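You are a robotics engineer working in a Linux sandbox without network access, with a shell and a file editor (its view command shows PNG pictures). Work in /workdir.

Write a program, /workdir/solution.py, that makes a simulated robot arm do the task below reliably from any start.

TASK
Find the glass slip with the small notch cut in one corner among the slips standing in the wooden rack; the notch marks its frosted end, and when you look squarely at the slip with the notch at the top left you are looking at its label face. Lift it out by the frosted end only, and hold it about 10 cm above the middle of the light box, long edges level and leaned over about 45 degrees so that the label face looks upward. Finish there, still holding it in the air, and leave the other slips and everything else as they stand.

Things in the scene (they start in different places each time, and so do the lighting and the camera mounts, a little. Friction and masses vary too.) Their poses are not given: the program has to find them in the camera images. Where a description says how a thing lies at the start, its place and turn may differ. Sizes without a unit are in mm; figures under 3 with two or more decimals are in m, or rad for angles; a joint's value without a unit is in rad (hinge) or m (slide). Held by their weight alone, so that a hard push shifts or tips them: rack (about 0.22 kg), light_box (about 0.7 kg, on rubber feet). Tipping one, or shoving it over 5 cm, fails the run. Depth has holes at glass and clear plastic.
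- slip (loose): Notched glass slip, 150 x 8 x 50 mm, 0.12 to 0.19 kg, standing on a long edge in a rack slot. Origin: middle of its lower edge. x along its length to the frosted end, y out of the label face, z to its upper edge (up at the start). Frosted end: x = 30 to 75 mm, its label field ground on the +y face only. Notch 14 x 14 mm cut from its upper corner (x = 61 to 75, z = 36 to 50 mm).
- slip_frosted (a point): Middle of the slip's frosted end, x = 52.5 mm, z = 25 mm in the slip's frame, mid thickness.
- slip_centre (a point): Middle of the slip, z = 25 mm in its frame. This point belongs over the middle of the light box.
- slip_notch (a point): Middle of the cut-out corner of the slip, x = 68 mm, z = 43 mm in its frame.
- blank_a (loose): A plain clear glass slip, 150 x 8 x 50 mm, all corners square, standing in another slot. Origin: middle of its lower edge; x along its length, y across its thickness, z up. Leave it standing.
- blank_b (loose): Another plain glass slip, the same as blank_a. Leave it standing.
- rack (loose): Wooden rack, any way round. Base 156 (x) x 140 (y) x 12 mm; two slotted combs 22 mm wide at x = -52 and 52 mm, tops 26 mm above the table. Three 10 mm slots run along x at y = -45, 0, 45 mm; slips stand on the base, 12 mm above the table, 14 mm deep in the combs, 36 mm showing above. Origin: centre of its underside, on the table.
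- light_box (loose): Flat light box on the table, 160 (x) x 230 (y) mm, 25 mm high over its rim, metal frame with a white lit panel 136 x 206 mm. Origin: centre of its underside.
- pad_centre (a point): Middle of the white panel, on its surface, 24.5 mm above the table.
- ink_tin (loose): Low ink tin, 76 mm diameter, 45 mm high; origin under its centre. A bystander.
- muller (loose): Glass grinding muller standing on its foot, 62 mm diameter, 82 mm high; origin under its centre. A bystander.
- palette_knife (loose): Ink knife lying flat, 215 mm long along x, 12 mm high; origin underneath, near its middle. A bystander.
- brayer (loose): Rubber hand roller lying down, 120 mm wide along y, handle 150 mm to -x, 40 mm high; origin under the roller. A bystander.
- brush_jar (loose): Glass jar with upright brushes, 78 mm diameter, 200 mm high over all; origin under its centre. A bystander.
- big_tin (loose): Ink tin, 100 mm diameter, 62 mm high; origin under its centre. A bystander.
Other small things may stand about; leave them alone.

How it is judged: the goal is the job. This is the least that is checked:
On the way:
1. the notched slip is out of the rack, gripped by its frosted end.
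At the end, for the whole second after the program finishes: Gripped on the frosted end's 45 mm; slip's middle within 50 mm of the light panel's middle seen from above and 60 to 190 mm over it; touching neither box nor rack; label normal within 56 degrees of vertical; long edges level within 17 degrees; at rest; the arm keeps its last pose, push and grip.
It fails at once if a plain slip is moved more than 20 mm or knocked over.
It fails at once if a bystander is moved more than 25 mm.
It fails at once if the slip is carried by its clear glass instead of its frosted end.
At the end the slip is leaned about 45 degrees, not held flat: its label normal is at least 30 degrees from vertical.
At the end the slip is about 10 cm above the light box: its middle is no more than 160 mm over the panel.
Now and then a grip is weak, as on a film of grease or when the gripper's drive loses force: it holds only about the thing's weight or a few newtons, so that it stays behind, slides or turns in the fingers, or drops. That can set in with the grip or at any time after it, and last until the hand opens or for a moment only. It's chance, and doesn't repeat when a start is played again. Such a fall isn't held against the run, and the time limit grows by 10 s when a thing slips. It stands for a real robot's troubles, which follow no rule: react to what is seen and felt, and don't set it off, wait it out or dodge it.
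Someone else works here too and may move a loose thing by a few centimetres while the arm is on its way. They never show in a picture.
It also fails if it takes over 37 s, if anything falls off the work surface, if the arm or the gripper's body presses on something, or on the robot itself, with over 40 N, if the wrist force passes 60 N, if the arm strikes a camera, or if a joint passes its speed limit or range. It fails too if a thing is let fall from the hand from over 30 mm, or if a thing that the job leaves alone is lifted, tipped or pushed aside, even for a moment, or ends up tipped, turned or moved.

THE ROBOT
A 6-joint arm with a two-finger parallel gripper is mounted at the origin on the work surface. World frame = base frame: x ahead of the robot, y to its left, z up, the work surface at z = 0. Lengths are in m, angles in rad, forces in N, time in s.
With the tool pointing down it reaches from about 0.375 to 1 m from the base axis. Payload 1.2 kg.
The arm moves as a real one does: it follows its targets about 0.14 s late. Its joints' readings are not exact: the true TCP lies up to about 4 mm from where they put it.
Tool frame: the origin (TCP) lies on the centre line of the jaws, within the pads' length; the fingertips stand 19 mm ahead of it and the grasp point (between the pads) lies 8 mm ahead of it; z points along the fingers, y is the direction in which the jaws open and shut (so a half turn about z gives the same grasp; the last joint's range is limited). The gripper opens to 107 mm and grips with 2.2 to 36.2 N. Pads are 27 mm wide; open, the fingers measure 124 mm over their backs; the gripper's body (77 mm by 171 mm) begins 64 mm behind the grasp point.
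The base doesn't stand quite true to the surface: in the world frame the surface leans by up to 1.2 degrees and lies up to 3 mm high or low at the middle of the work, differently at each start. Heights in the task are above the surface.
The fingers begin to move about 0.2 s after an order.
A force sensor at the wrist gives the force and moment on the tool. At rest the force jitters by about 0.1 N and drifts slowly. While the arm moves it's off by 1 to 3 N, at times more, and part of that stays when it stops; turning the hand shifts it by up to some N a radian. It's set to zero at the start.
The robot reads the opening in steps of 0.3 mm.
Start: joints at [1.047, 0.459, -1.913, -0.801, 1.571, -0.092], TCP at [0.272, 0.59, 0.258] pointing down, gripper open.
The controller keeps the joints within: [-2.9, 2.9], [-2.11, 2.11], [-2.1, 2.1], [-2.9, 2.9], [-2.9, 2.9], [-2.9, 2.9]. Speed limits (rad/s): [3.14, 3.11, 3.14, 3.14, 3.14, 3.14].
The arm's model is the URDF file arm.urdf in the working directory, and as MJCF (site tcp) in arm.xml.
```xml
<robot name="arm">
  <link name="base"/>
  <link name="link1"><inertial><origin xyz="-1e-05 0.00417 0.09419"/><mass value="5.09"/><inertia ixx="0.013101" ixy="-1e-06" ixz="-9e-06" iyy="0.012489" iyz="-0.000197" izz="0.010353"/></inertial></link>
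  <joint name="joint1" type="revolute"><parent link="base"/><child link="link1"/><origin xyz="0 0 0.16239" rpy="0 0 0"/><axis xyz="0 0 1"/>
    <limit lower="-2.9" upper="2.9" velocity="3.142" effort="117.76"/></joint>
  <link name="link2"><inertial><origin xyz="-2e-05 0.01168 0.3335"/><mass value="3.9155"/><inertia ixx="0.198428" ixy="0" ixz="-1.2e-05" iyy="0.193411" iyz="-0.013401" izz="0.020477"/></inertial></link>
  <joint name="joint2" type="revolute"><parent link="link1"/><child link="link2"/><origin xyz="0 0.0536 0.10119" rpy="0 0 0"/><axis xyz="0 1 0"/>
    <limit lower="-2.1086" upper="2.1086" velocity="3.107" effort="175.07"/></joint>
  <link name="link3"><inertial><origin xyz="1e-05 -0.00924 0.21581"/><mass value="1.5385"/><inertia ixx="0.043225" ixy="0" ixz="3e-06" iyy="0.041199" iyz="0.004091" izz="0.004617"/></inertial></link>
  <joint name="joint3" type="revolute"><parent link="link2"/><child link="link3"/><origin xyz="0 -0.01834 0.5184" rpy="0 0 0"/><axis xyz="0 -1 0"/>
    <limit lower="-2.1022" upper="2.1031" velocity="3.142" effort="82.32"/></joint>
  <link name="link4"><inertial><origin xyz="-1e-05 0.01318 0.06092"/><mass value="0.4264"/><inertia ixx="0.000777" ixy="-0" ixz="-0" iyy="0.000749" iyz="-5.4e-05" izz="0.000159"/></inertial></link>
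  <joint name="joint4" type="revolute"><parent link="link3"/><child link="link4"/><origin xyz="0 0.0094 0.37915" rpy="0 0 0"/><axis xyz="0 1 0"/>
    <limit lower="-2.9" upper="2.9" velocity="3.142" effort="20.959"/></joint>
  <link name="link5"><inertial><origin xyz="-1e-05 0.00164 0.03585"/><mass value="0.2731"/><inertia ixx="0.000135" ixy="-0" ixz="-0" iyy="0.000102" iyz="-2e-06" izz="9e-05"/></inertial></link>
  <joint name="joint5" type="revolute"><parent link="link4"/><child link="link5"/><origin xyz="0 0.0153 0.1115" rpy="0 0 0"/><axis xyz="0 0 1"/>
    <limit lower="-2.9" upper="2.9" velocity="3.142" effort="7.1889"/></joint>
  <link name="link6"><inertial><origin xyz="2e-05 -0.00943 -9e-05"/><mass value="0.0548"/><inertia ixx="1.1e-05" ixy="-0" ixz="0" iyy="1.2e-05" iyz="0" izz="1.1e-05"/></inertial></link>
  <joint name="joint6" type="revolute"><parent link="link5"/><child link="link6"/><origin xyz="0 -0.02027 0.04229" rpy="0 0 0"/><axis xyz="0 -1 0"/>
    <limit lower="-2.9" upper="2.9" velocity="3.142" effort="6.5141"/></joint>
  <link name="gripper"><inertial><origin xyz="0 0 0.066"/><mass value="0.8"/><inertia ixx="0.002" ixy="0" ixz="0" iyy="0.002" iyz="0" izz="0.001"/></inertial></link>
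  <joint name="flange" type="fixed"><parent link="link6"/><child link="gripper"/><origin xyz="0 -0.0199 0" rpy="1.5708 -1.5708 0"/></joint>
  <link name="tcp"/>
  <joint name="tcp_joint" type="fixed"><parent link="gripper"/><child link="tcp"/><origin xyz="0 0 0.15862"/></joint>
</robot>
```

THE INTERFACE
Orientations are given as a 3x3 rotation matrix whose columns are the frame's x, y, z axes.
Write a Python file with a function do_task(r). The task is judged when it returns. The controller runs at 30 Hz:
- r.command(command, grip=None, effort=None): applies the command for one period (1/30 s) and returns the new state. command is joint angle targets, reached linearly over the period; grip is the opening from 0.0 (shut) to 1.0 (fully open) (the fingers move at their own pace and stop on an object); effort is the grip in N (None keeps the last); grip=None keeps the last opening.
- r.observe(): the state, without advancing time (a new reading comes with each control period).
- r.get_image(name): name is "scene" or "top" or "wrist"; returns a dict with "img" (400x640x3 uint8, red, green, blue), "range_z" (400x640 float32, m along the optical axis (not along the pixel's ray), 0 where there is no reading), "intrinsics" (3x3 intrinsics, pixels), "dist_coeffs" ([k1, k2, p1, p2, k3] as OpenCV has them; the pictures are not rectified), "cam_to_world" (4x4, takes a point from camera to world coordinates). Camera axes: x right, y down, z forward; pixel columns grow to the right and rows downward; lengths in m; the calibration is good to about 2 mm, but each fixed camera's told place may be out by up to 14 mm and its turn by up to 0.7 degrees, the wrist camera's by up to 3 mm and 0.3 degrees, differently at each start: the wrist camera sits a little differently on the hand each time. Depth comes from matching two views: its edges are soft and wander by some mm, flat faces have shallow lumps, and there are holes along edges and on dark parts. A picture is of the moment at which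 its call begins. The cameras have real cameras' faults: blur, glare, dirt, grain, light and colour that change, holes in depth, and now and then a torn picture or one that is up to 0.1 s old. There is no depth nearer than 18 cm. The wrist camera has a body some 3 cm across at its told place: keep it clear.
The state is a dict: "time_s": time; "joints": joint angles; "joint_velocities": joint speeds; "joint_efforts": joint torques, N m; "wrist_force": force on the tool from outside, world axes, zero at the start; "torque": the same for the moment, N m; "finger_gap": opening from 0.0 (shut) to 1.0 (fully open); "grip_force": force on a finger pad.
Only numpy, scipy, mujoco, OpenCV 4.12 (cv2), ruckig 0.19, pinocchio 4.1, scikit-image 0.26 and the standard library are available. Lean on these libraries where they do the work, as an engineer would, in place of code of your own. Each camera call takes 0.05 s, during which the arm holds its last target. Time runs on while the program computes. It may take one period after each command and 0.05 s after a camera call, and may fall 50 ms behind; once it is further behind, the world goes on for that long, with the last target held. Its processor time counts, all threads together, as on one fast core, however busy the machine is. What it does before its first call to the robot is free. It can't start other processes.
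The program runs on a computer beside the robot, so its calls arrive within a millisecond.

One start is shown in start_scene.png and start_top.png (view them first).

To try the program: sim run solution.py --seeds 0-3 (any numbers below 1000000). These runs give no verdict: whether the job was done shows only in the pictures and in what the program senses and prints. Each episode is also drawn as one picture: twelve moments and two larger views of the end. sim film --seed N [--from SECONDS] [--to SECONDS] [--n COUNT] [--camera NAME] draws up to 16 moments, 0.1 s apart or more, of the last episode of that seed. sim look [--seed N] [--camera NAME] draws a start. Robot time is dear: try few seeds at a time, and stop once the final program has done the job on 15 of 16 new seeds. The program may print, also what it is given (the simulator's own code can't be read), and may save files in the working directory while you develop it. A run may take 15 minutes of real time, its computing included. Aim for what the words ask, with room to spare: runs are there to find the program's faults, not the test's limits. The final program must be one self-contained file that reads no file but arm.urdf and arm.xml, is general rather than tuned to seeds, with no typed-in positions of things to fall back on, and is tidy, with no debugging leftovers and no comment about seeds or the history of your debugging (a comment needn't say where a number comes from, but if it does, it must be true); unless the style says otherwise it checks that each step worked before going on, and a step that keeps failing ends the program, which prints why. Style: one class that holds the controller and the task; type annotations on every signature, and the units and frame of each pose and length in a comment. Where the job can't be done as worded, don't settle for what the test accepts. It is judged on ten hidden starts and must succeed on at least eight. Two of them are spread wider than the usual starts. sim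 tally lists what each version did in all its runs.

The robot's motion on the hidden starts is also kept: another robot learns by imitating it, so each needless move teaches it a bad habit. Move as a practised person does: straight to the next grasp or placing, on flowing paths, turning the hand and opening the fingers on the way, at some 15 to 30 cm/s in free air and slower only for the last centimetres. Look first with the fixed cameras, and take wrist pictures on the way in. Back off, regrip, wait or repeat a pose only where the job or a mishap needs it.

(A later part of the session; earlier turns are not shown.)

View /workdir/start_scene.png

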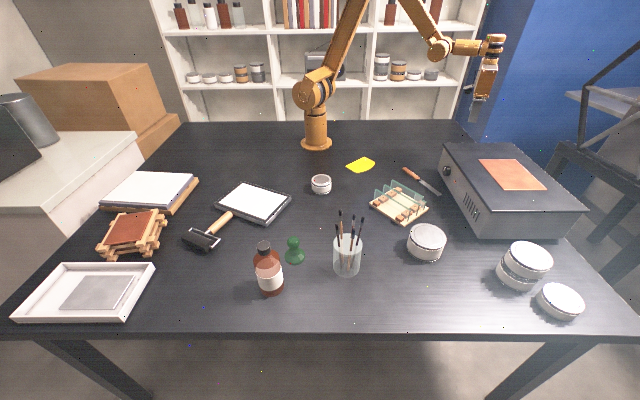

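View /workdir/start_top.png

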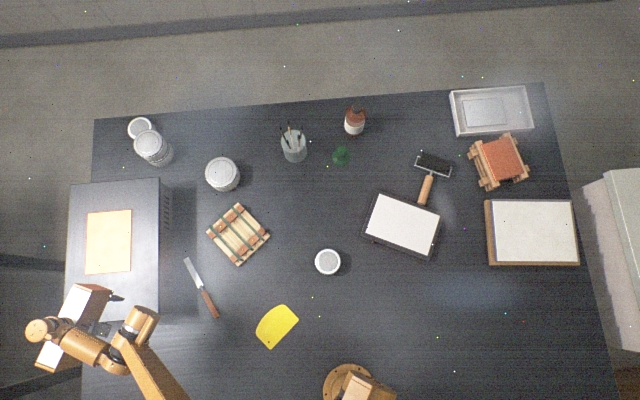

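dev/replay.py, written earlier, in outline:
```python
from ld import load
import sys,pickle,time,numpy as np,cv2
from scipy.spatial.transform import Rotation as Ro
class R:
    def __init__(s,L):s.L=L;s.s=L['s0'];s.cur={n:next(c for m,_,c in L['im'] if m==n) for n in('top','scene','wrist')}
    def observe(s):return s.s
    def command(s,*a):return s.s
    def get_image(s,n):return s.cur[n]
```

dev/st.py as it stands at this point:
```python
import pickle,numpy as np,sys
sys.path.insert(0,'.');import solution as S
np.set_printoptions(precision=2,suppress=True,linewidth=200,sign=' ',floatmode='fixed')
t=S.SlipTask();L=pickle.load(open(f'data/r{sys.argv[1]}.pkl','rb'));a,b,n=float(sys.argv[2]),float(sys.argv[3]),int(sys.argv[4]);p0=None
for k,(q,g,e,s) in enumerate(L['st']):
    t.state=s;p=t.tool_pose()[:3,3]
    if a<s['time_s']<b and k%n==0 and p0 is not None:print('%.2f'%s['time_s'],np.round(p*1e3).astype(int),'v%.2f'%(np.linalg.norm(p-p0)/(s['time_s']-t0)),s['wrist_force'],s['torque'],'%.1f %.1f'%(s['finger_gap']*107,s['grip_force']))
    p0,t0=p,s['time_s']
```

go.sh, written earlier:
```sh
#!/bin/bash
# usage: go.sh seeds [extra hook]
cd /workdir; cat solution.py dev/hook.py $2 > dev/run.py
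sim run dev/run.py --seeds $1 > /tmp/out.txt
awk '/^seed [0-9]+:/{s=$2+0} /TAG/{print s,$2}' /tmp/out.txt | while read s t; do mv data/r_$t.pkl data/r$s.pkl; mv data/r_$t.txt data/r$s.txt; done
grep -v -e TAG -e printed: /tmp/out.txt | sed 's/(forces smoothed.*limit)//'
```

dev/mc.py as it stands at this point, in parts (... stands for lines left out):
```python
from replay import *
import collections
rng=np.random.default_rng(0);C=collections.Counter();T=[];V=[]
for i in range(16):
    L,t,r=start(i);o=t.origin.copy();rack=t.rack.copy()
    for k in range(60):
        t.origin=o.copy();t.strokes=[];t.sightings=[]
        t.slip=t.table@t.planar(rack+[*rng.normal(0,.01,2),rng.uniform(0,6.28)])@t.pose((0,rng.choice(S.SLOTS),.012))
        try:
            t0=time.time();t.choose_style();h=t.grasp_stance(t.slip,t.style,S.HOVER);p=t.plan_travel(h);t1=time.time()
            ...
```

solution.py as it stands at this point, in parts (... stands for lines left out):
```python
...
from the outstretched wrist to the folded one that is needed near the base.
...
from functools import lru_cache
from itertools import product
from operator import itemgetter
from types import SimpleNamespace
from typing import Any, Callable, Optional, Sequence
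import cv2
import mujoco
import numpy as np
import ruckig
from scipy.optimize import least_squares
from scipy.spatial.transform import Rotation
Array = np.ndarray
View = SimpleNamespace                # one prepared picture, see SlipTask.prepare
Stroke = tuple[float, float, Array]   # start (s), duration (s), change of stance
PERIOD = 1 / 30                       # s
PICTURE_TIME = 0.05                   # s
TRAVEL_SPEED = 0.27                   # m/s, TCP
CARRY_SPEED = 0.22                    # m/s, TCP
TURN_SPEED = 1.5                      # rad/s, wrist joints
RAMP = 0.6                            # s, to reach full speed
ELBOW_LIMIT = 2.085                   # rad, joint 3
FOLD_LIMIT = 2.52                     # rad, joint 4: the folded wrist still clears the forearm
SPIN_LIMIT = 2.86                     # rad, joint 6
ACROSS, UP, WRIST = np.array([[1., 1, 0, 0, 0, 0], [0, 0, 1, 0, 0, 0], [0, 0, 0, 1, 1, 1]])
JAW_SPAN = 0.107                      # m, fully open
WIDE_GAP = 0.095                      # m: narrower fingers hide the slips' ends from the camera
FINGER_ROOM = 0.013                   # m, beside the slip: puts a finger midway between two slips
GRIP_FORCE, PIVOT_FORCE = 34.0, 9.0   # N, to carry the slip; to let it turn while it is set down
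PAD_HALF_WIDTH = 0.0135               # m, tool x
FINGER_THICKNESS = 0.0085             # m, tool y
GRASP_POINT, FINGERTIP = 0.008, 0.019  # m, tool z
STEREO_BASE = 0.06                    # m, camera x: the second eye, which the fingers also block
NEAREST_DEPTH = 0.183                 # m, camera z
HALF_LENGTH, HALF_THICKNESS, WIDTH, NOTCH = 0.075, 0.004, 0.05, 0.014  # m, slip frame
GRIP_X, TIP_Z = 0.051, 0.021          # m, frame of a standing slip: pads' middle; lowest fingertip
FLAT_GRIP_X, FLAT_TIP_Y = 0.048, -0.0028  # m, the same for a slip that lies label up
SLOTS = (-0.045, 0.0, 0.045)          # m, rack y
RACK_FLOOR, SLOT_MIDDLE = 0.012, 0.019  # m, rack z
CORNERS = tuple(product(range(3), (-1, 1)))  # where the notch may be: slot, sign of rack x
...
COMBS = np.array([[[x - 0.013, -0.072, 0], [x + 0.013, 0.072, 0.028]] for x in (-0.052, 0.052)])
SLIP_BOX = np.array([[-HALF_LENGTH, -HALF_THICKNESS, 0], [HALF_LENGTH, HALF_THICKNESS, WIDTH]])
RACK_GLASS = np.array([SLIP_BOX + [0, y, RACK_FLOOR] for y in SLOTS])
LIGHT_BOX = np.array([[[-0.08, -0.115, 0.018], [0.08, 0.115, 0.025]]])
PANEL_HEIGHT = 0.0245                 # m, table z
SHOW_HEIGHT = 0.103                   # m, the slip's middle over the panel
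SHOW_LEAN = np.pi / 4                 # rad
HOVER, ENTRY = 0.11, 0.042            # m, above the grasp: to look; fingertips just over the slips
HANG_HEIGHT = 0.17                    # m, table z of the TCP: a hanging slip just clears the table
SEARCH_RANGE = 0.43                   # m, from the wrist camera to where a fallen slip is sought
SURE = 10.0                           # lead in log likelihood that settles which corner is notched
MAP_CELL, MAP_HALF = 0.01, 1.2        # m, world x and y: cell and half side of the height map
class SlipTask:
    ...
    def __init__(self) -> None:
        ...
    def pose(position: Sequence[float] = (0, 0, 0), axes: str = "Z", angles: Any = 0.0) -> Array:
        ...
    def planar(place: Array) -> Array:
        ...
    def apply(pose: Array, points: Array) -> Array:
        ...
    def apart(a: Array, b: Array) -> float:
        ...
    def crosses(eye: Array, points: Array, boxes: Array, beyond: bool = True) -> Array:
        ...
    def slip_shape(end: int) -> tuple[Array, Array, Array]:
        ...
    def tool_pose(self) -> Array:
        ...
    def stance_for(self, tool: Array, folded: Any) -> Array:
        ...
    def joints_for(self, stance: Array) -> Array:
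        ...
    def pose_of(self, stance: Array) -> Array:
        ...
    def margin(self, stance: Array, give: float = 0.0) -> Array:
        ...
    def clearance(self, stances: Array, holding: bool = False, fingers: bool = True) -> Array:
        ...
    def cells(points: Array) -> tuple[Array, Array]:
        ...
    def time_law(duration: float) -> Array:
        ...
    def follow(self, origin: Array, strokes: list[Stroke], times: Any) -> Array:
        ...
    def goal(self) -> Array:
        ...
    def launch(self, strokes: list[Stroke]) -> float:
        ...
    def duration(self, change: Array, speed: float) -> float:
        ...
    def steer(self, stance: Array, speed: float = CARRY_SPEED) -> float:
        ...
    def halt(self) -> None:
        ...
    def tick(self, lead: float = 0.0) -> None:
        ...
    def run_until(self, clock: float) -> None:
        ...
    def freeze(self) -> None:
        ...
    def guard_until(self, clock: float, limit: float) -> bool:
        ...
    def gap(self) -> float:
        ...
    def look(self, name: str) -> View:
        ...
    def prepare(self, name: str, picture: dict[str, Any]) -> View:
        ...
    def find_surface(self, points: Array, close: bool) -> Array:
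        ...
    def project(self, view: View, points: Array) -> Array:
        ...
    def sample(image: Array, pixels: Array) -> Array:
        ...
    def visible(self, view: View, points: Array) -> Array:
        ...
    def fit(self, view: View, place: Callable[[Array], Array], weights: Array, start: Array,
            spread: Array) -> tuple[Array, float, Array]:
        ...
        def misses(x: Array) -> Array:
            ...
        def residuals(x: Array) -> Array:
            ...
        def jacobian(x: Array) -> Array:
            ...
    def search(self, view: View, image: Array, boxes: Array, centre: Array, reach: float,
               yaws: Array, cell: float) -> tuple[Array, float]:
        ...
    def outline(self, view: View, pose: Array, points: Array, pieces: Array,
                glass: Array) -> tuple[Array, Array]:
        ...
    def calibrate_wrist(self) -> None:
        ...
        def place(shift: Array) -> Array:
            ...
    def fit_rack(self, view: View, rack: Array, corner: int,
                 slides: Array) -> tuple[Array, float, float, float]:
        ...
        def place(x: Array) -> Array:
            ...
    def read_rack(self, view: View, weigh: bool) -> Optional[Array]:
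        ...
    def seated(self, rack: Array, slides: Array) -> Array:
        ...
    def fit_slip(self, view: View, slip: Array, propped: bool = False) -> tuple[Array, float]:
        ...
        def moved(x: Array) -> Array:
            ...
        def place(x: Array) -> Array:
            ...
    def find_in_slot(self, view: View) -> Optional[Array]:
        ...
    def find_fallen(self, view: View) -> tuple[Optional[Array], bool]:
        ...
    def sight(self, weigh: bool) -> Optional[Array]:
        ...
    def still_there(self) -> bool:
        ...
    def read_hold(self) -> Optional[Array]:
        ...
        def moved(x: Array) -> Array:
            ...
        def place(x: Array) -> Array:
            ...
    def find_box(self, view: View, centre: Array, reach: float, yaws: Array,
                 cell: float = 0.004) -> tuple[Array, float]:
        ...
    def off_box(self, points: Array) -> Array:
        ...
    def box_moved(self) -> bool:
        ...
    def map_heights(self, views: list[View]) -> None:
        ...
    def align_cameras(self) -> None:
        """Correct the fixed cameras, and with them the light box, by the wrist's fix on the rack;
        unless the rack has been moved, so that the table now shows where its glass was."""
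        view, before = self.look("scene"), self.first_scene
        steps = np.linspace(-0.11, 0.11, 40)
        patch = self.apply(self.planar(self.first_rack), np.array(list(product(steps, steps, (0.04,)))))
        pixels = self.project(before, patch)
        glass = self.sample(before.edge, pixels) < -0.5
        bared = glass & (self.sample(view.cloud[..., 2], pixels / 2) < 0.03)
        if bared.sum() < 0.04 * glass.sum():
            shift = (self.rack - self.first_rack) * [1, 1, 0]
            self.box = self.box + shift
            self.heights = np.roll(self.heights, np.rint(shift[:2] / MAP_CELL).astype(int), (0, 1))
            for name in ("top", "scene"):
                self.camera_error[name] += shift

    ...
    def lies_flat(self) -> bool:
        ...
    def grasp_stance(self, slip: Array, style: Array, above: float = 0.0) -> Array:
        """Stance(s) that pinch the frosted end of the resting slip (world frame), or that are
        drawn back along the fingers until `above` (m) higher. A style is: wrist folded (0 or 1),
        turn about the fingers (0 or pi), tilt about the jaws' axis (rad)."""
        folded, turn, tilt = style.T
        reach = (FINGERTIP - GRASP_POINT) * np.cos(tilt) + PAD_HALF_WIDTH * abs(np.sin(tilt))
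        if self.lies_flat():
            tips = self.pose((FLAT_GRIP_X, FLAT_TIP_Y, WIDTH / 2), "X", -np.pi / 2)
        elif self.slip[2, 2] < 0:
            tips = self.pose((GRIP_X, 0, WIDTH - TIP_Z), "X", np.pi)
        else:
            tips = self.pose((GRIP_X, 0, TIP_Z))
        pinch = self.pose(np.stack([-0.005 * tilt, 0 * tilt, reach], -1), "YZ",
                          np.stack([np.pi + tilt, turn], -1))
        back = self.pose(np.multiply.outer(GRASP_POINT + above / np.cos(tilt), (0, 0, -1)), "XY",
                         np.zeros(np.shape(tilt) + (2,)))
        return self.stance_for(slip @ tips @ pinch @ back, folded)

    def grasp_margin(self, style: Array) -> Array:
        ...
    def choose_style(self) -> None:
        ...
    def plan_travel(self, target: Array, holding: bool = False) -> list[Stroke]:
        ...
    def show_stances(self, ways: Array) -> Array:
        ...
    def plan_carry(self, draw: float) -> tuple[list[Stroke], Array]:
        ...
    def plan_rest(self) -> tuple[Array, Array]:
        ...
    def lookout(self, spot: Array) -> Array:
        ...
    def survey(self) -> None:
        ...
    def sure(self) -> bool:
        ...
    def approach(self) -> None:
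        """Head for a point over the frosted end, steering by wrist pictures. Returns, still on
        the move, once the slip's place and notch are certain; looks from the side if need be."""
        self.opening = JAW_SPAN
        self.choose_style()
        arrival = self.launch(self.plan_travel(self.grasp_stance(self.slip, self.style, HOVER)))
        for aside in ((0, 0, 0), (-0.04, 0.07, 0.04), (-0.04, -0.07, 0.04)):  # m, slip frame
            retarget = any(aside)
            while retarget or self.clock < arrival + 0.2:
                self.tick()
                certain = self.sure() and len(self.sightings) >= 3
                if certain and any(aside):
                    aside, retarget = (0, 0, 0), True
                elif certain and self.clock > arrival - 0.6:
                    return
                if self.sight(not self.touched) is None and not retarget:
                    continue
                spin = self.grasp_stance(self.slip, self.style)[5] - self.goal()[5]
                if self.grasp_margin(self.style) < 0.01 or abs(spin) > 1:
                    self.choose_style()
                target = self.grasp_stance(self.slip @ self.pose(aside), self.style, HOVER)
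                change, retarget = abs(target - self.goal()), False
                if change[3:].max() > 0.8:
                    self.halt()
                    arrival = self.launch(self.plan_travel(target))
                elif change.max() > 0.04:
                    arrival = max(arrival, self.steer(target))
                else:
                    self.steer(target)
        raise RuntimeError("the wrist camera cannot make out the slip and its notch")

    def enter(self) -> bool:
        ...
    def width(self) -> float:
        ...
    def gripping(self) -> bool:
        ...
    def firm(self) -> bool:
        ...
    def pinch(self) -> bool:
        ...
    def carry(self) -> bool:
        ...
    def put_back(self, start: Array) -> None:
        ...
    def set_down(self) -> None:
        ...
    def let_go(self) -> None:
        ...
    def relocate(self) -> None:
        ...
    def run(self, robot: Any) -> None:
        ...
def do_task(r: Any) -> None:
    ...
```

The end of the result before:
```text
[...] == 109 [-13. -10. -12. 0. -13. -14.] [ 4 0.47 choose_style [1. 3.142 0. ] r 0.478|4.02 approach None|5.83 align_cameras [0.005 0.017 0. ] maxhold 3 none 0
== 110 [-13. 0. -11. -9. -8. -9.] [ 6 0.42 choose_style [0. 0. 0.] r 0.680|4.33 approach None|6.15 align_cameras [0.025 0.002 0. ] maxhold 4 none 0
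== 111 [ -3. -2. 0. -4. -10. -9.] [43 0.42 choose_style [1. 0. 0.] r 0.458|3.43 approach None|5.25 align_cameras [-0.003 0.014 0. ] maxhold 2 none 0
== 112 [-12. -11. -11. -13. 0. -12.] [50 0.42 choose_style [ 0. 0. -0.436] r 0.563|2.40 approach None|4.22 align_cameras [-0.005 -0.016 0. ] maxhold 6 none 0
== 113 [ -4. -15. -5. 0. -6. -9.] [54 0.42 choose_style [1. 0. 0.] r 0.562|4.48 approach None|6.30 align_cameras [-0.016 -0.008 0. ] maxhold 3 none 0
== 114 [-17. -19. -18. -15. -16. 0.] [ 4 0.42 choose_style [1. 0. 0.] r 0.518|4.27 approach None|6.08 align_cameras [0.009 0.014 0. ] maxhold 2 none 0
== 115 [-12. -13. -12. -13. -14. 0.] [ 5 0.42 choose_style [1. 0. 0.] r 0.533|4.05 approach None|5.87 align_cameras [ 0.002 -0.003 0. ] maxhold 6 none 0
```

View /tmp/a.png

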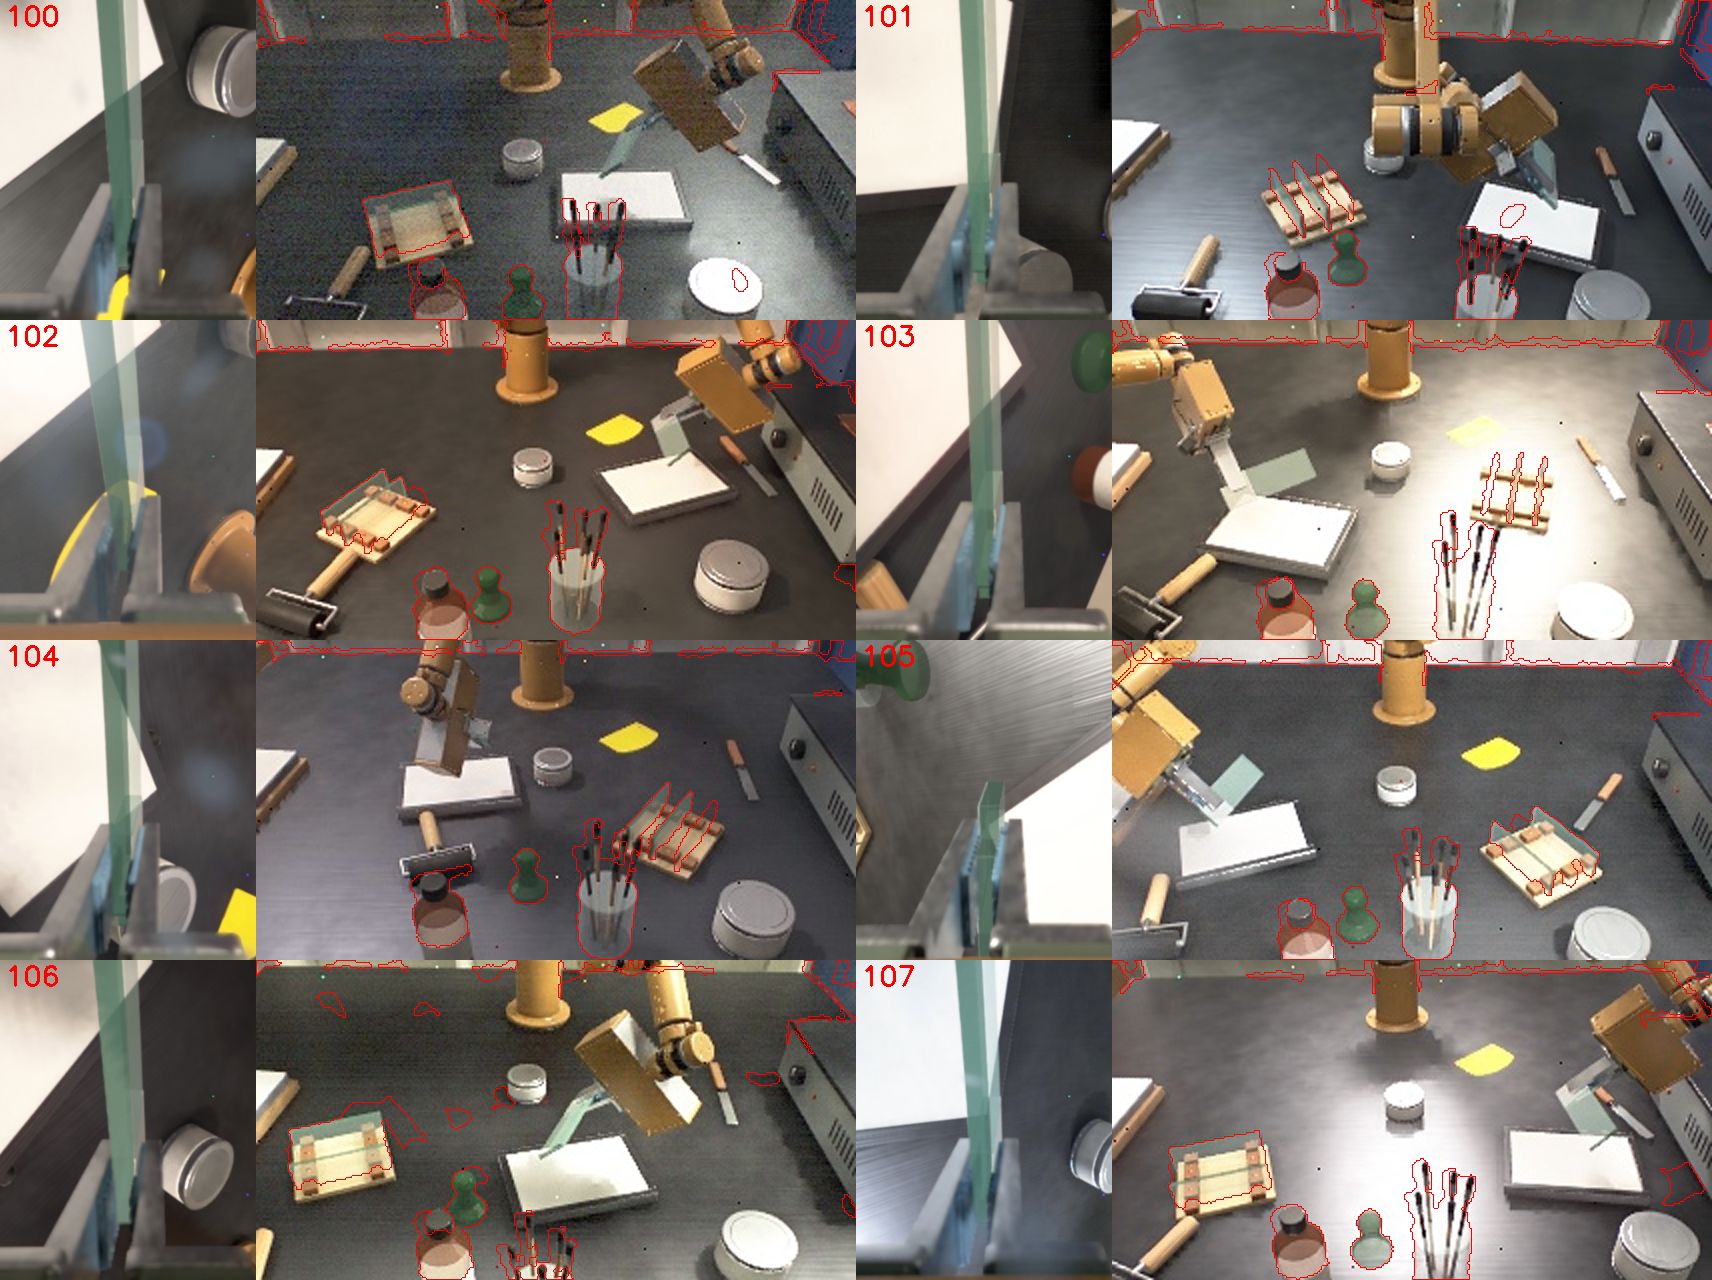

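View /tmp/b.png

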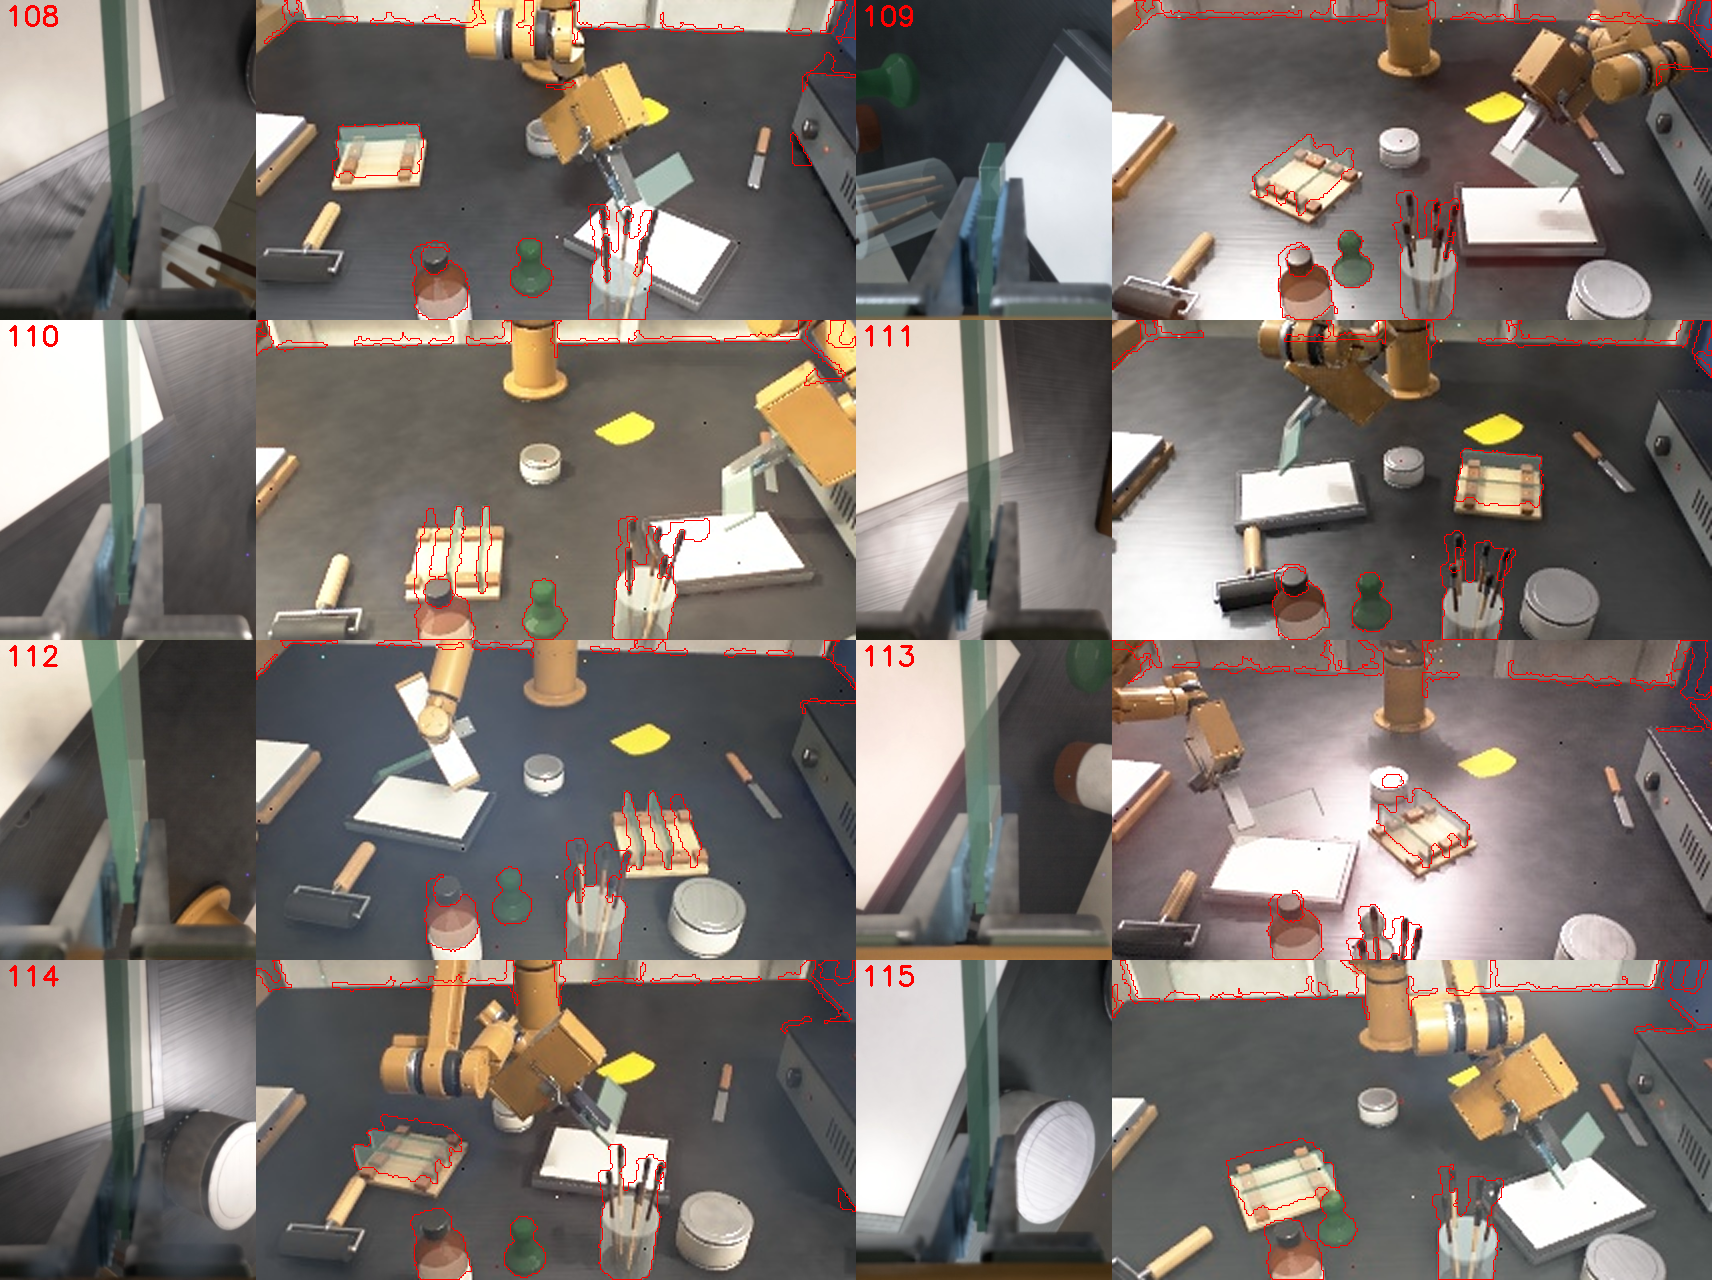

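```bash
cd /workdir; cat > dev/a5.py <<'E'
from replay import *
for i in sys.argv[1:]:
    L,t,r=start(i);ims=L['im'][3:];held=None;d=[]
    for n,s,c in ims:
        r.s=t.state=s;r.cur[n]=c
        if n=='wrist' and s['finger_gap']>.9:t.opening=.1;t.sight(True);held=None
        elif n=='scene' and not t.touched:t.align_cameras();t.touched=True
        elif n=='wrist' and s['finger_gap']<.1:
            t.opening=0
            if held is None:held=np.linalg.inv(t.tool_pose())@t.slip;z0=t.tool_pose()[2,3];d=[]
            if .04<t.tool_pose()[2,3]-z0<.085 and len(d)<3:   # plain slips after the lift
                v=t.look('wrist');p,pc,_=t.slip_shape(0);ks=[k for k in range(3) if k!=S.CORNERS[t.corner][0]]
                P=np.vstack([p+[t.slides[k],S.SLOTS[k],.012] for k in ks]);G=np.vstack([t.slip_shape(0)[2]+[t.slides[k],S.SLOTS[k],.012] for k in ks])
                rim,w=t.outline(v,t.planar(t.rack),P,np.vstack([pc,pc]),G)
                if rim.sum()>10:d.append(t.fit(v,lambda x:t.apply(t.planar(t.rack)@t.planar(x),P[rim]),w[rim],np.zeros(3),np.array([.001,.004,.02]))[0])
    slip=np.linalg.inv(t.table)@t.tool_pose()@held;v=t.look('scene');b,sc=t.find_box(v,t.box,.07,t.box[2]+np.linspace(-.24,.24,13),.003)
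    p,pc,so=t.slip_shape(1);rim,w=t.outline(v,slip,p,pc,so);rim&=p[:,0]<.02;P=t.apply(slip,p[rim])
    x,_,m=min((t.fit(v,lambda x:P+v.camera[:3,:2]@x,w[rim],np.array(s0),np.array([.01,.01])) for s0 in S.product((-.01,0,.01),repeat=2)),key=lambda f:f[1])
    c=slip@[0,0,.025,1];d=np.median(d,0)
    print(i,'off-centre %.0f h %.0f lean %.1f level %.1f | scene-cam residual %s share %.2f | rack dy %.1f yaw %.1f'%(np.linalg.norm(c[:2]-b[:2])*1e3,c[2]*1e3-24.5,np.degrees(np.arccos(slip[2,1])),np.degrees(np.arcsin(slip[2,0])),x*1e3,np.mean(abs(m)<1),d[1]*1e3,np.degrees(d[2])),t.camera_error['top'][:2]*1e3)
E
python - <<'E'
exec(open('/workdir/dev/ed.py').read())
rep('''        steps = np.linspace(-0.11, 0.11, 40)
        patch = self.apply(self.planar(self.first_rack), np.array(list(product(steps, steps, (0.04,)))))
        pixels = self.project(before, patch)
''','''        faces = product(np.linspace(-HALF_LENGTH, HALF_LENGTH, 30), SLOTS,
                        RACK_FLOOR + np.linspace(0, WIDTH, 10))  # m, rack frame
        pixels = self.project(before, self.apply(self.planar(self.first_rack), np.array(list(faces))))
''')
rep('''        pinch = self.pose(np.stack([-0.005 * tilt, 0 * tilt, reach], -1), "YZ",
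                          np.stack([np.pi + tilt, turn], -1))
''','''        outward = 0.007 * abs(tilt) - 0.005 * tilt  # m: keeps tilted pads off the clear glass
        pinch = self.pose(np.stack([outward, 0 * tilt, reach], -1), "YZ", np.stack([np.pi + tilt, turn], -1))
''')
save()
E
export OMP_NUM_THREADS=1 OPENBLAS_NUM_THREADS=1; python dev/a5.py $(seq 100 115); for i in 101 102 103; do python dev/st.py $i 0 20 5 | grep -o 'v[0-9.]*' | sed 's/v0\.//' | paste -sd' '; done
cat > /tmp/w.py <<'E'

_sv=SlipTask.survey
def _wrong(t):
    _sv(t);t.corner^=1;t.evidence[:]=0;t.slip=t.table@t.seated(t.rack,t.slides)
SlipTask.survey=_wrong
E
dev/go.sh 11,13,15 /tmp/w.py | grep -v drawn; for i in 11 13 15; do sed '/pinch/q' data/r$i.txt | sed 's/  */ /g' | cut -c1-100 | tail -n +4; done
```

```text
100 off-centre 1 h 103 lean 45.0 level -0.0 | scene-cam residual [-1.9 -1.1] share 1.00 | rack dy 0.5 yaw -0.1 [ 4.1 20.8]
101 off-centre 3 h 103 lean 45.0 level 0.0 | scene-cam residual [3.5 2.2] share 0.77 | rack dy 0.1 yaw 0.1 [-3.   1.1]
102 off-centre 3 h 103 lean 45.0 level 0.0 | scene-cam residual [ 0.1 -0.8] share 1.00 | rack dy 0.0 yaw 0.1 [-14.8  -9.5]
103 off-centre 1 h 104 lean 45.0 level 0.1 | scene-cam residual [-5.2  0.3] share 1.00 | rack dy 0.2 yaw 0.3 [ -0.6 -27.3]
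104 off-centre 3 h 103 lean 45.1 level 0.0 | scene-cam residual [-6.2 66.6] share 0.52 | rack dy 0.3 yaw -0.1 [12.4 -6.8]
105 off-centre 3 h 103 lean 45.0 level -0.0 | scene-cam residual [-2.4 -1.2] share 1.00 | rack dy -0.6 yaw 0.2 [-19.2 -17. ]
106 off-centre 12 h 103 lean 45.0 level -0.0 | scene-cam residual [-3.9 -0.6] share 1.00 | rack dy 0.4 yaw -0.0 [0.3 9.8]
107 off-centre 1 h 103 lean 45.0 level 0.0 | scene-cam residual [ 2.4 -2.7] share 1.00 | rack dy 0.3 yaw -0.0 [ 0.8 15.6]
108 off-centre 0 h 103 lean 45.0 level -0.0 | scene-cam residual [-8.9 -1.2] share 0.98 | rack dy -0.2 yaw -0.1 [-0.8  3.7]
109 off-centre 1 h 103 lean 45.0 level -0.0 | scene-cam residual [-2.7 -4. ] share 1.00 | rack dy -0.1 yaw -0.1 [ 4.7 16.6]
110 off-centre 1 h 104 lean 45.1 level -0.1 | scene-cam residual [-1.8 -5.3] share 1.00 | rack dy -0.3 yaw -0.0 [24.8  1.8]
111 off-centre 3 h 103 lean 45.0 level -0.0 | scene-cam residual [ 1.3 -0.8] share 1.00 | rack dy -0.0 yaw 0.0 [-3.3 13.6]
112 off-centre 3 h 103 lean 45.0 level 0.0 | scene-cam residual [7.8 1.9] share 0.96 | rack dy -0.7 yaw 0.2 [ -4.8 -16. ]
113 off-centre 4 h 103 lean 45.0 level 0.0 | scene-cam residual [-3.3 -1.8] share 1.00 | rack dy -0.2 yaw -0.0 [-15.9  -8.3]
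114 off-centre 3 h 103 lean 45.0 level 0.1 | scene-cam residual [1.1 2. ] share 0.98 | rack dy -0.3 yaw -0.1 [ 9.5 13.7]
115 off-centre 4 h 104 lean 45.0 level 0.1 | scene-cam residual [0.4 0.4] share 0.98 | rack dy -0.0 yaw 0.1 [ 2.2 -2.7]
00 00 03 15 26 29 29 28 28 27 27 27 27 27 28 30 28 28 28 24 14 04 00 03 11 11 07 07 08 06 02 00 00 00 03 11 10 12 18 21 21 22 21 21 07 00
00 00 03 13 24 28 28 28 28 27 27 27 27 27 27 27 27 27 27 27 27 28 28 23 07 08 13 10 07 08 08 04 01 00 00 00 10 11 11 18 20 23 22 21 22 20 24 27 16 06 00
00 00 02 14 23 24 17 12 15 16 15 15 15 15 15 15 15 19 22 20 19 21 15 15 11 12 11 07 07 08 06 02 00 00 00 03 11 10 11 18 19 20 21 20 24 23 18 21 17 03 00
seed 11: ran (12.47 s, 0.22 s of it while the program computed)
  peaks : {'wrist_N': 1.92, 'joint_speed': 0.64}
    Holding the slip over the light box.
seed 13: ran (12.37 s, 0.21 s of it while the program computed)
  peaks : {'wrist_N': 2.79, 'joint_speed': 0.4}; upsets: ['light_box was moved 32 mm at 2.1 s']
    Holding the slip over the light box.
seed 15: ran (13.87 s, 0.18 s of it while the program computed)
  peaks : {'wrist_N': 1.99, 'joint_speed': 0.66}
    Holding the slip over the light box.
3 run
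0.42 choose_style [1. 0. 0.] r 0.587
3.10 read_rack wrist n=0 [ -1. -12. 0. -12. -3. -12.] [378.5 308.7 33.7] yaw 0.174 z 0.230
3.10 choose_style [1. 3.142 0. ] r 0.488
3.25 read_rack wrist n=1 [ -1. -24. 0. -24. -3. -24.] [378.1 308.7 33.8] yaw 0.175 z 0.210
3.40 read_rack wrist n=2 [ -3. -36. 0. -36. -4. -34.] [378. 308.6 33.8] yaw 0.175 z 0.189
3.55 read_rack wrist n=3 [ -2. -47. 0. -47. -6. -42.] [378.5 308.6 33.8] yaw 0.176 z 0.171
3.70 read_rack wrist n=4 [ -9. -54. -6. -54. 0. -38.] [370.8 352.8 33.4] yaw 0.177 z 0.157
3.85 read_rack wrist n=1 [-21. -54. -18. -54. 0. -39.] [370.5 352.7 33.5] yaw 0.175 z 0.154
4.00 read_rack wrist n=2 [-33. -64. -30. -66. 0. -48.] [370.5 352.7 33.5] yaw 0.175 z 0.154
4.03 approach None
4.17 read_rack wrist n=3 [-33. -64. -30. -66. 0. -48.] [370.8 352.7 33.5] yaw 0.175 z 0.154
4.35 read_rack wrist n=4 [-33. -64. -30. -66. 0. -48.] [370.9 352.5 33.5] yaw 0.175 z 0.151
4.53 read_rack wrist n=4 [-33. -64. -30. -66. 0. -48.] [370.7 352.5 33.5] yaw 0.175 z 0.140
4.72 read_rack wrist n=4 [-33. -64. -30. -66. 0. -48.] [370.5 352.4 33.5] yaw 0.175 z 0.119
4.90 read_rack wrist n=4 [-33. -64. -30. -66. 0. -48.] [370.9 352.5 33.5] yaw 0.175 z 0.098
5.82 guard_until False [0.37 0.353 0.044]
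5.82 enter True
5.85 align_cameras [ 0.017 -0.002 0. ]
6.20 pinch True gap 7.8 F 34.0
0.42 choose_style [ 0. 0. -0.087] r 0.624
3.53 read_rack wrist n=0 [0. 0. 0. 0. 0. 0.] None yaw 1.636 z 0.187
3.75 read_rack wrist n=0 [ 0. -12. -0. -2. -1. -12.] [608.3 -16.3 39.3] yaw 1.636 z 0.173
3.75 choose_style [ 0. 0. -0.436] r 0.609
3.90 read_rack wrist n=1 [ -0. -24. 0. -6. -4. -24.] [608.4 -15. 39.3] yaw 1.636 z 0.167
3.90 choose_style [ 0. 0. -0.436] r 0.609
4.05 read_rack wrist n=2 [ -1. -34. 0. -4. -3. -34.] [608.3 -14.2 39.3] yaw 1.637 z 0.165
4.05 choose_style [ 0. 0. -0.436] r 0.609
4.20 read_rack wrist n=3 [ -4. -44. 0. -2. -5. -44.] [608.4 -13.6 39.3] yaw 1.636 z 0.164
4.20 choose_style [ 0. 0. -0.436] r 0.609
4.35 read_rack wrist n=4 [ -3. -54. 0. -3. -3. -54.] [608.4 -11.2 39.6] yaw 1.636 z 0.163
4.35 choose_style [ 0. 0. -0.436] r 0.609
4.50 read_rack wrist n=5 [ -5. -65. 0. -8. -3. -65.] [ 615.9 -123.3 38.5] yaw 1.637 z 0.163
4.50 choose_style [0. 3.142 0. ] r 0.628
4.65 read_rack wrist n=1 [ -7. -77. 0. -18. -2. -77.] [ 615.9 -123.6 38.5] yaw 1.637 z 0.163
4.80 read_rack wrist n=2 [-13. -89. 0. -28. -7. -89.] [ 616. -124.3 38.5] yaw 1.637 z 0.162
4.95 read_rack wrist n=3 [ -15. -100. 0. -36. -7. -88.] [ 616. -123.6 38.5] yaw 1.637 z 0.161
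5.10 read_rack wrist n=4 [ -27. -112. 0. -48. -19. -95.] [ 616.1 -122.9 38.5] yaw 1.637 z 0.160
5.13 approach None
5.27 read_rack wrist n=5 [ -27. -112. 0. -48. -19. -95.] [ 616.4 -123.5 38.4] yaw 1.637 z 0.159
5.45 read_rack wrist n=6 [ -27. -112. 0. -48. -19. -95.] [ 616.4 -122.9 38.4] yaw 1.637 z 0.157
5.63 read_rack wrist n=6 [ -27. -112. 0. -48. -19. -95.] [ 616.5 -123.1 38.3] yaw 1.637 z 0.146
5.82 read_rack wrist n=6 [ -27. -112. 0. -48. -19. -95.] [ 616.5 -123.3 38.3] yaw 1.637 z 0.124
6.00 read_rack wrist n=6 [ -27. -112. 0. -48. -19. -95.] [ 616.6 -123.2 38.2] yaw 1.637 z 0.103
6.92 guard_until False [ 0.616 -0.124 0.049]
6.92 enter True
6.95 align_cameras [-0.015 -0.009 0. ]
7.30 pinch True gap 7.8 F 34.0
0.42 choose_style [0. 0. 0.] r 0.648
3.87 read_rack wrist n=0 [0. 0. 0. 0. 0. 0.] None yaw 1.915 z 0.203
4.08 read_rack wrist n=0 [-12. 0. -12. -12. -12. -12.] [ 575.2 -124.6 33.6] yaw 1.907 z 0.190
4.08 choose_style [1. 0. 0.] r 0.589
4.08 halt None
4.23 read_rack wrist n=1 [-24. 0. -24. -24. -24. -24.] [ 575.7 -124.7 33.7] yaw 1.906 z 0.182
4.38 read_rack wrist n=2 [-36. 0. -36. -36. -36. -36.] [ 576. -124.7 33.7] yaw 1.906 z 0.178
4.53 read_rack wrist n=3 [-48. 0. -48. -48. -48. -48.] [ 576. -124.8 33.6] yaw 1.905 z 0.184
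6.72 read_rack wrist n=4 [-58. 0. -58. -49. -60. -50.] [ 574.1 -126.7 34.2] yaw 1.903 z 0.194
6.87 read_rack wrist n=5 [-67. 0. -66. -55. -71. -62.] [ 573.9 -126.3 34.2] yaw 1.904 z 0.186
6.90 approach None
7.03 read_rack wrist n=6 [-67. 0. -66. -55. -71. -62.] [ 574. -127. 34.2] yaw 1.905 z 0.175
7.22 read_rack wrist n=7 [-67. 0. -66. -55. -71. -62.] [ 574. -126.8 34.2] yaw 1.905 z 0.160
7.40 read_rack wrist n=7 [-67. 0. -66. -55. -71. -62.] [ 574. -127. 34.2] yaw 1.905 z 0.142
7.58 read_rack wrist n=7 [-67. 0. -66. -55. -71. -62.] [ 574.2 -127.2 34.2] yaw 1.905 z 0.120
7.77 read_rack wrist n=7 [-67. 0. -66. -55. -71. -62.] [ 573.1 -124. 34.3] yaw 1.905 z 0.099
8.68 guard_until False [ 0.574 -0.126 0.045]
8.68 enter True
8.72 align_cameras [-0.003 -0.008 0. ]
9.07 pinch True gap 7.8 F 34.0
```

```bash
cd /workdir; python - <<'E'
exec(open('dev/ed.py').read())
rep("len(self.sightings) >= 3","len(self.sightings) >= 2")
rep("self.clock > arrival - 0.6","self.clock > arrival - 0.7")
save()
E
export OMP_NUM_THREADS=1 OPENBLAS_NUM_THREADS=1
cat > dev/a6.py <<'E'
from replay import *
L,t,r=start(101);t.heights*=0;bad=[];n=0
for rad in [*np.arange(.36,.58,.03),*np.arange(.58,.64,.004),.68,.75,.85]:
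    for yaw in np.radians(np.arange(0,360,4)):
        t.slip=t.planar([rad,0,yaw])@t.pose((-.051,0,.018));n+=1
        try:t.choose_style()
        except RuntimeError:bad.append((round(float(rad),3),round(np.degrees(yaw))))
print(n,'poses, unreachable:',bad)
E
python dev/a6.py; sed -i 's/for i in range(16):/for i in range(100,116):/' dev/mc.py; python dev/mc.py
echo "SURE=95" > /tmp/w.py; dev/go.sh 111 /tmp/w.py | grep -v drawn; sed '/pinch/q' data/r111.txt | sed 's/  */ /g' | cut -c1-100 | tail -n 16 | head -9
python - <<'E'
import ast,re
src=open('solution.py').read();tr=ast.parse(src)
for f in ast.walk(tr):
    if isinstance(f,ast.FunctionDef):
        if f.returns is None or any(a.annotation is None and a.arg!='self' for a in f.args.args):print('unannotated',f.name)
        if len(re.findall(r'\b'+f.name+r'\b',src))<2:print('unused',f.name)
for n in set(re.findall(r'\b[A-Z][A-Z_]{3,}\b',src)):
    if len(re.findall(r'\b'+n+r'\b',src))<2 and 'cv2.'+n not in src:print('unused',n)
print(max(map(len,src.split('\n'))),len(src.split('\n')),'seed' in src)
E
```

```bash
cd /workdir; sed -n 1,125p solution.py
```

```text
2430 poses, unreachable: [(0.616, 268)]
[("('fold', float64(0.0))", 382), ("('fold', float64(1.0))", 578), ("('tight', 110)", 2), ("('tight', 115)", 1), ("('tightpath', 102)", 5), ("('tightpath', 108)", 1), ("('tilt', 0)", 697), ("('tilt', 10)", 40), ("('tilt', 15)", 41), ("('tilt', 20)", 36), ("('tilt', 25)", 50), ("('tilt', 5)", 96), ("('turn', False_)", 837), ("('turn', True_)", 123)]
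qd1 qd2 v1 v2 clr mpath mgrasp t1 t2 lift tilt swing
[[ 0.386  0.291  0.176  0.141 -0.025 -0.02   0.     0.001  0.001  0.09   0.003  1.578]
 [ 0.419  0.376  0.216  0.206  0.017  0.013  0.07   0.002  0.001  0.09   0.012  1.974]
 [ 1.852  0.553  0.284  0.225  0.048  0.128  0.133  0.003  0.002  0.1    0.095  2.664]
 [ 2.1    1.503  0.31   0.261  0.081  0.172  0.32   0.005  0.022  0.225  0.461  3.491]
 [ 2.134  2.011  0.318  0.296  0.081  0.172  0.394  0.006  0.036  0.287  1.     3.946]]
seed 111: ran (11.72 s, 0.19 s of it while the program computed)
  peaks : {'wrist_N': 1.83, 'joint_speed': 0.62}
    Holding the slip over the light box.
1 run
4.00 read_rack wrist n=6 [-87. -72. 0. -73. -94. -75.] [438. 137.6 40.9] yaw 1.450 z 0.161
4.15 read_rack wrist n=7 [ -99. -84. 0. -85. -106. -87.] [438. 137.9 40.9] yaw 1.449 z 0.161
4.30 read_rack wrist n=8 [-111. -96. 0. -97. -118. -99.] [438.1 138.3 40.9] yaw 1.450 z 0.161
4.45 read_rack wrist n=9 [-123. -108. 0. -108. -130. -110.] [438.1 138. 40.9] yaw 1.450 z 0.161
4.60 read_rack wrist n=10 [-135. -116. 0. -116. -142. -116.] [438. 138.1 40.9] yaw 1.450 z 0.162
4.75 read_rack wrist n=11 [-147. -128. 0. -128. -154. -128.] [438. 137.8 40.9] yaw 1.450 z 0.167
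4.78 approach None
4.92 read_rack wrist n=12 [-147. -128. 0. -128. -154. -128.] [437.9 137.7 41. ] yaw 1.450 z 0.171
5.10 read_rack wrist n=13 [-147. -128. 0. -128. -154. -128.] [437.9 137.6 41. ] yaw 1.450 z 0.169
unused do_task
unused __init__
109 1149 False
```

```text
"""Lift the notched glass slip out of its rack and hold it, leaned over, above the light box.

Glass gives no depth, so each slip shows in a depth picture as a hole shaped like its outline.
The program fits the known shapes to those holes: to find the rack, to tell which corner is
notched, to steer the fingers in, and to watch the slip while it is carried.

Units are m, rad, s and N; px marks lengths in a picture. A pose is a 4x4 matrix. Frames:
  world  the robot's base frame
  table  the world frame, levelled so that the surface seen in a picture is z = 0
  tool   at the TCP: z along the fingers, y across the jaws, the wrist camera on the +x side
  slip   middle of its lower edge: x to the frosted end, y out of the label face, z up
  rack   middle of its underside: x along the slots, z up
The arm is steered by "stance": the TCP's bearing, radius and height in the world frame, the
pitch of link 4 from the vertical, and joints 5 and 6. Unlike a pose, a stance passes smoothly
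from the outstretched wrist to the folded one that is needed near the base.
"""
from functools import lru_cache
from itertools import product
from operator import itemgetter
from types import SimpleNamespace
from typing import Any, Callable, Optional, Sequence

import cv2
import mujoco
import numpy as np
import ruckig
from scipy.optimize import least_squares
from scipy.spatial.transform import Rotation

Array = np.ndarray
View = SimpleNamespace                # one prepared picture, see SlipTask.prepare
Stroke = tuple[float, float, Array]   # start (s), duration (s), change of stance

PERIOD = 1 / 30                       # s
PICTURE_TIME = 0.05                   # s
TRAVEL_SPEED = 0.27                   # m/s, TCP
CARRY_SPEED = 0.22                    # m/s, TCP
TURN_SPEED = 1.5                      # rad/s, wrist joints
RAMP = 0.6                            # s, to reach full speed
ELBOW_LIMIT = 2.085                   # rad, joint 3
FOLD_LIMIT = 2.52                     # rad, joint 4: the folded wrist still clears the forearm
SPIN_LIMIT = 2.86                     # rad, joint 6
ACROSS, UP, WRIST = np.array([[1., 1, 0, 0, 0, 0], [0, 0, 1, 0, 0, 0], [0, 0, 0, 1, 1, 1]])

JAW_SPAN = 0.107                      # m, fully open
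WIDE_GAP = 0.095                      # m: narrower fingers hide the slips' ends from the camera
FINGER_ROOM = 0.013                   # m, beside the slip: puts a finger midway between two slips
GRIP_FORCE, PIVOT_FORCE = 34.0, 9.0   # N, to carry the slip; to let it turn while it is set down
PAD_HALF_WIDTH = 0.0135               # m, tool x
FINGER_THICKNESS = 0.0085             # m, tool y
GRASP_POINT, FINGERTIP = 0.008, 0.019  # m, tool z
STEREO_BASE = 0.06                    # m, camera x: the second eye, which the fingers also block
NEAREST_DEPTH = 0.183                 # m, camera z

HALF_LENGTH, HALF_THICKNESS, WIDTH, NOTCH = 0.075, 0.004, 0.05, 0.014  # m, slip frame
GRIP_X, TIP_Z = 0.051, 0.021          # m, frame of a standing slip: pads' middle; lowest fingertip
FLAT_GRIP_X, FLAT_TIP_Y = 0.048, -0.0028  # m, the same for a slip that lies label up
SLOTS = (-0.045, 0.0, 0.045)          # m, rack y
RACK_FLOOR, SLOT_MIDDLE = 0.012, 0.019  # m, rack z
CORNERS = tuple(product(range(3), (-1, 1)))  # where the notch may be: slot, sign of rack x
# Boxes are (low corner, high corner), m, in the frame of the thing named.
COMBS = np.array([[[x - 0.013, -0.072, 0], [x + 0.013, 0.072, 0.028]] for x in (-0.052, 0.052)])
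SLIP_BOX = np.array([[-HALF_LENGTH, -HALF_THICKNESS, 0], [HALF_LENGTH, HALF_THICKNESS, WIDTH]])
RACK_GLASS = np.array([SLIP_BOX + [0, y, RACK_FLOOR] for y in SLOTS])
LIGHT_BOX = np.array([[[-0.08, -0.115, 0.018], [0.08, 0.115, 0.025]]])
PANEL_HEIGHT = 0.0245                 # m, table z
SHOW_HEIGHT = 0.103                   # m, the slip's middle over the panel
SHOW_LEAN = np.pi / 4                 # rad
HOVER, ENTRY = 0.11, 0.042            # m, above the grasp: to look; fingertips just over the slips
HANG_HEIGHT = 0.17                    # m, table z of the TCP: a hanging slip just clears the table
SEARCH_RANGE = 0.43                   # m, from the wrist camera to where a fallen slip is sought
SURE = 10.0                           # lead in log likelihood that settles which corner is notched
MAP_CELL, MAP_HALF = 0.01, 1.2        # m, world x and y: cell and half side of the height map


class SlipTask:
    """Perception, motion control and the steps of the job."""

    def __init__(self) -> None:
        self.model = mujoco.MjModel.from_xml_path("arm.xml")
        self.data = mujoco.MjData(self.model)
        link = [self.model.body(f"link{i}").pos for i in range(1, 7)]
        # Lengths along the arm, m; `offset` is the wrist's distance from the arm's plane.
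        self.shoulder, self.upper_arm, self.forearm = link[0][2] + link[1][2], link[2][2], link[3][2]
        self.wrist_link = link[4][2] + link[5][2]
        self.offset = sum(p[1] for p in link[:5])
        self.hand = self.model.site("tcp").pos[2] - link[5][1] - self.model.body("gripper").pos[1]

        self.robot: Any = None
        self.state: dict[str, Any] = {}
        self.clock = 0.0                      # s, time along the strokes
        self.origin = np.zeros(6)             # stance that the strokes add to
        self.strokes: list[Stroke] = []
        self.opening = JAW_SPAN               # m, ordered
        self.effort = GRIP_FORCE              # N, ordered
        self.pushes: list[float] = []         # N, world z: the wrist force of each period

        self.lenses: dict[str, tuple[Array, Array, Array]] = {}
        self.mount = np.eye(4)                # wrist camera in the tool frame
        # m, true less told place: in the camera's own frame on the wrist, else in the world frame
        self.camera_error = {name: np.zeros(3) for name in ("top", "scene", "wrist")}
        self.table = np.eye(4)                # table in the world frame
        self.heights = np.zeros((0, 0))       # m over the table, on the world grid
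        self.box = np.zeros(3)                # light box: x, y, yaw in the table frame
        self.rack = np.zeros(3)               # rack: x, y, yaw in the table frame
        self.first_rack = self.rack           # the same, as the top camera saw it at the start
        self.first_scene = View()             # the scene camera's picture at the start
        self.slides = np.zeros(3)             # m, rack x of each slip's middle
        self.evidence = np.zeros(6)           # log likelihood of each of CORNERS
        self.corner = 0                       # the one of CORNERS that the hand goes for
        self.touched = False                  # whether the slip has been gripped yet
        self.in_rack = True                   # whether the slip rests in its slot
        self.lean = 0.0                       # rad, of the slip in its slot, about rack x
        self.slip = np.eye(4)                 # the slip at rest, in the world frame
        self.sightings: list[Array] = []      # the same, from each wrist picture since it moved
        self.style = np.zeros(3)              # see grasp_stance
        self.held = np.eye(4)                 # the slip in the tool frame

    # ---------------------------------------------------------------- geometry

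    @staticmethod
    def pose(position: Sequence[float] = (0, 0, 0), axes: str = "Z", angles: Any = 0.0) -> Array:
        """Pose(s) from a position (m) and Euler angles (rad), in the position's frame."""
        turn = Rotation.from_euler(axes, angles).as_matrix()
        pose = np.zeros(turn.shape[:-2] + (4, 4))
```

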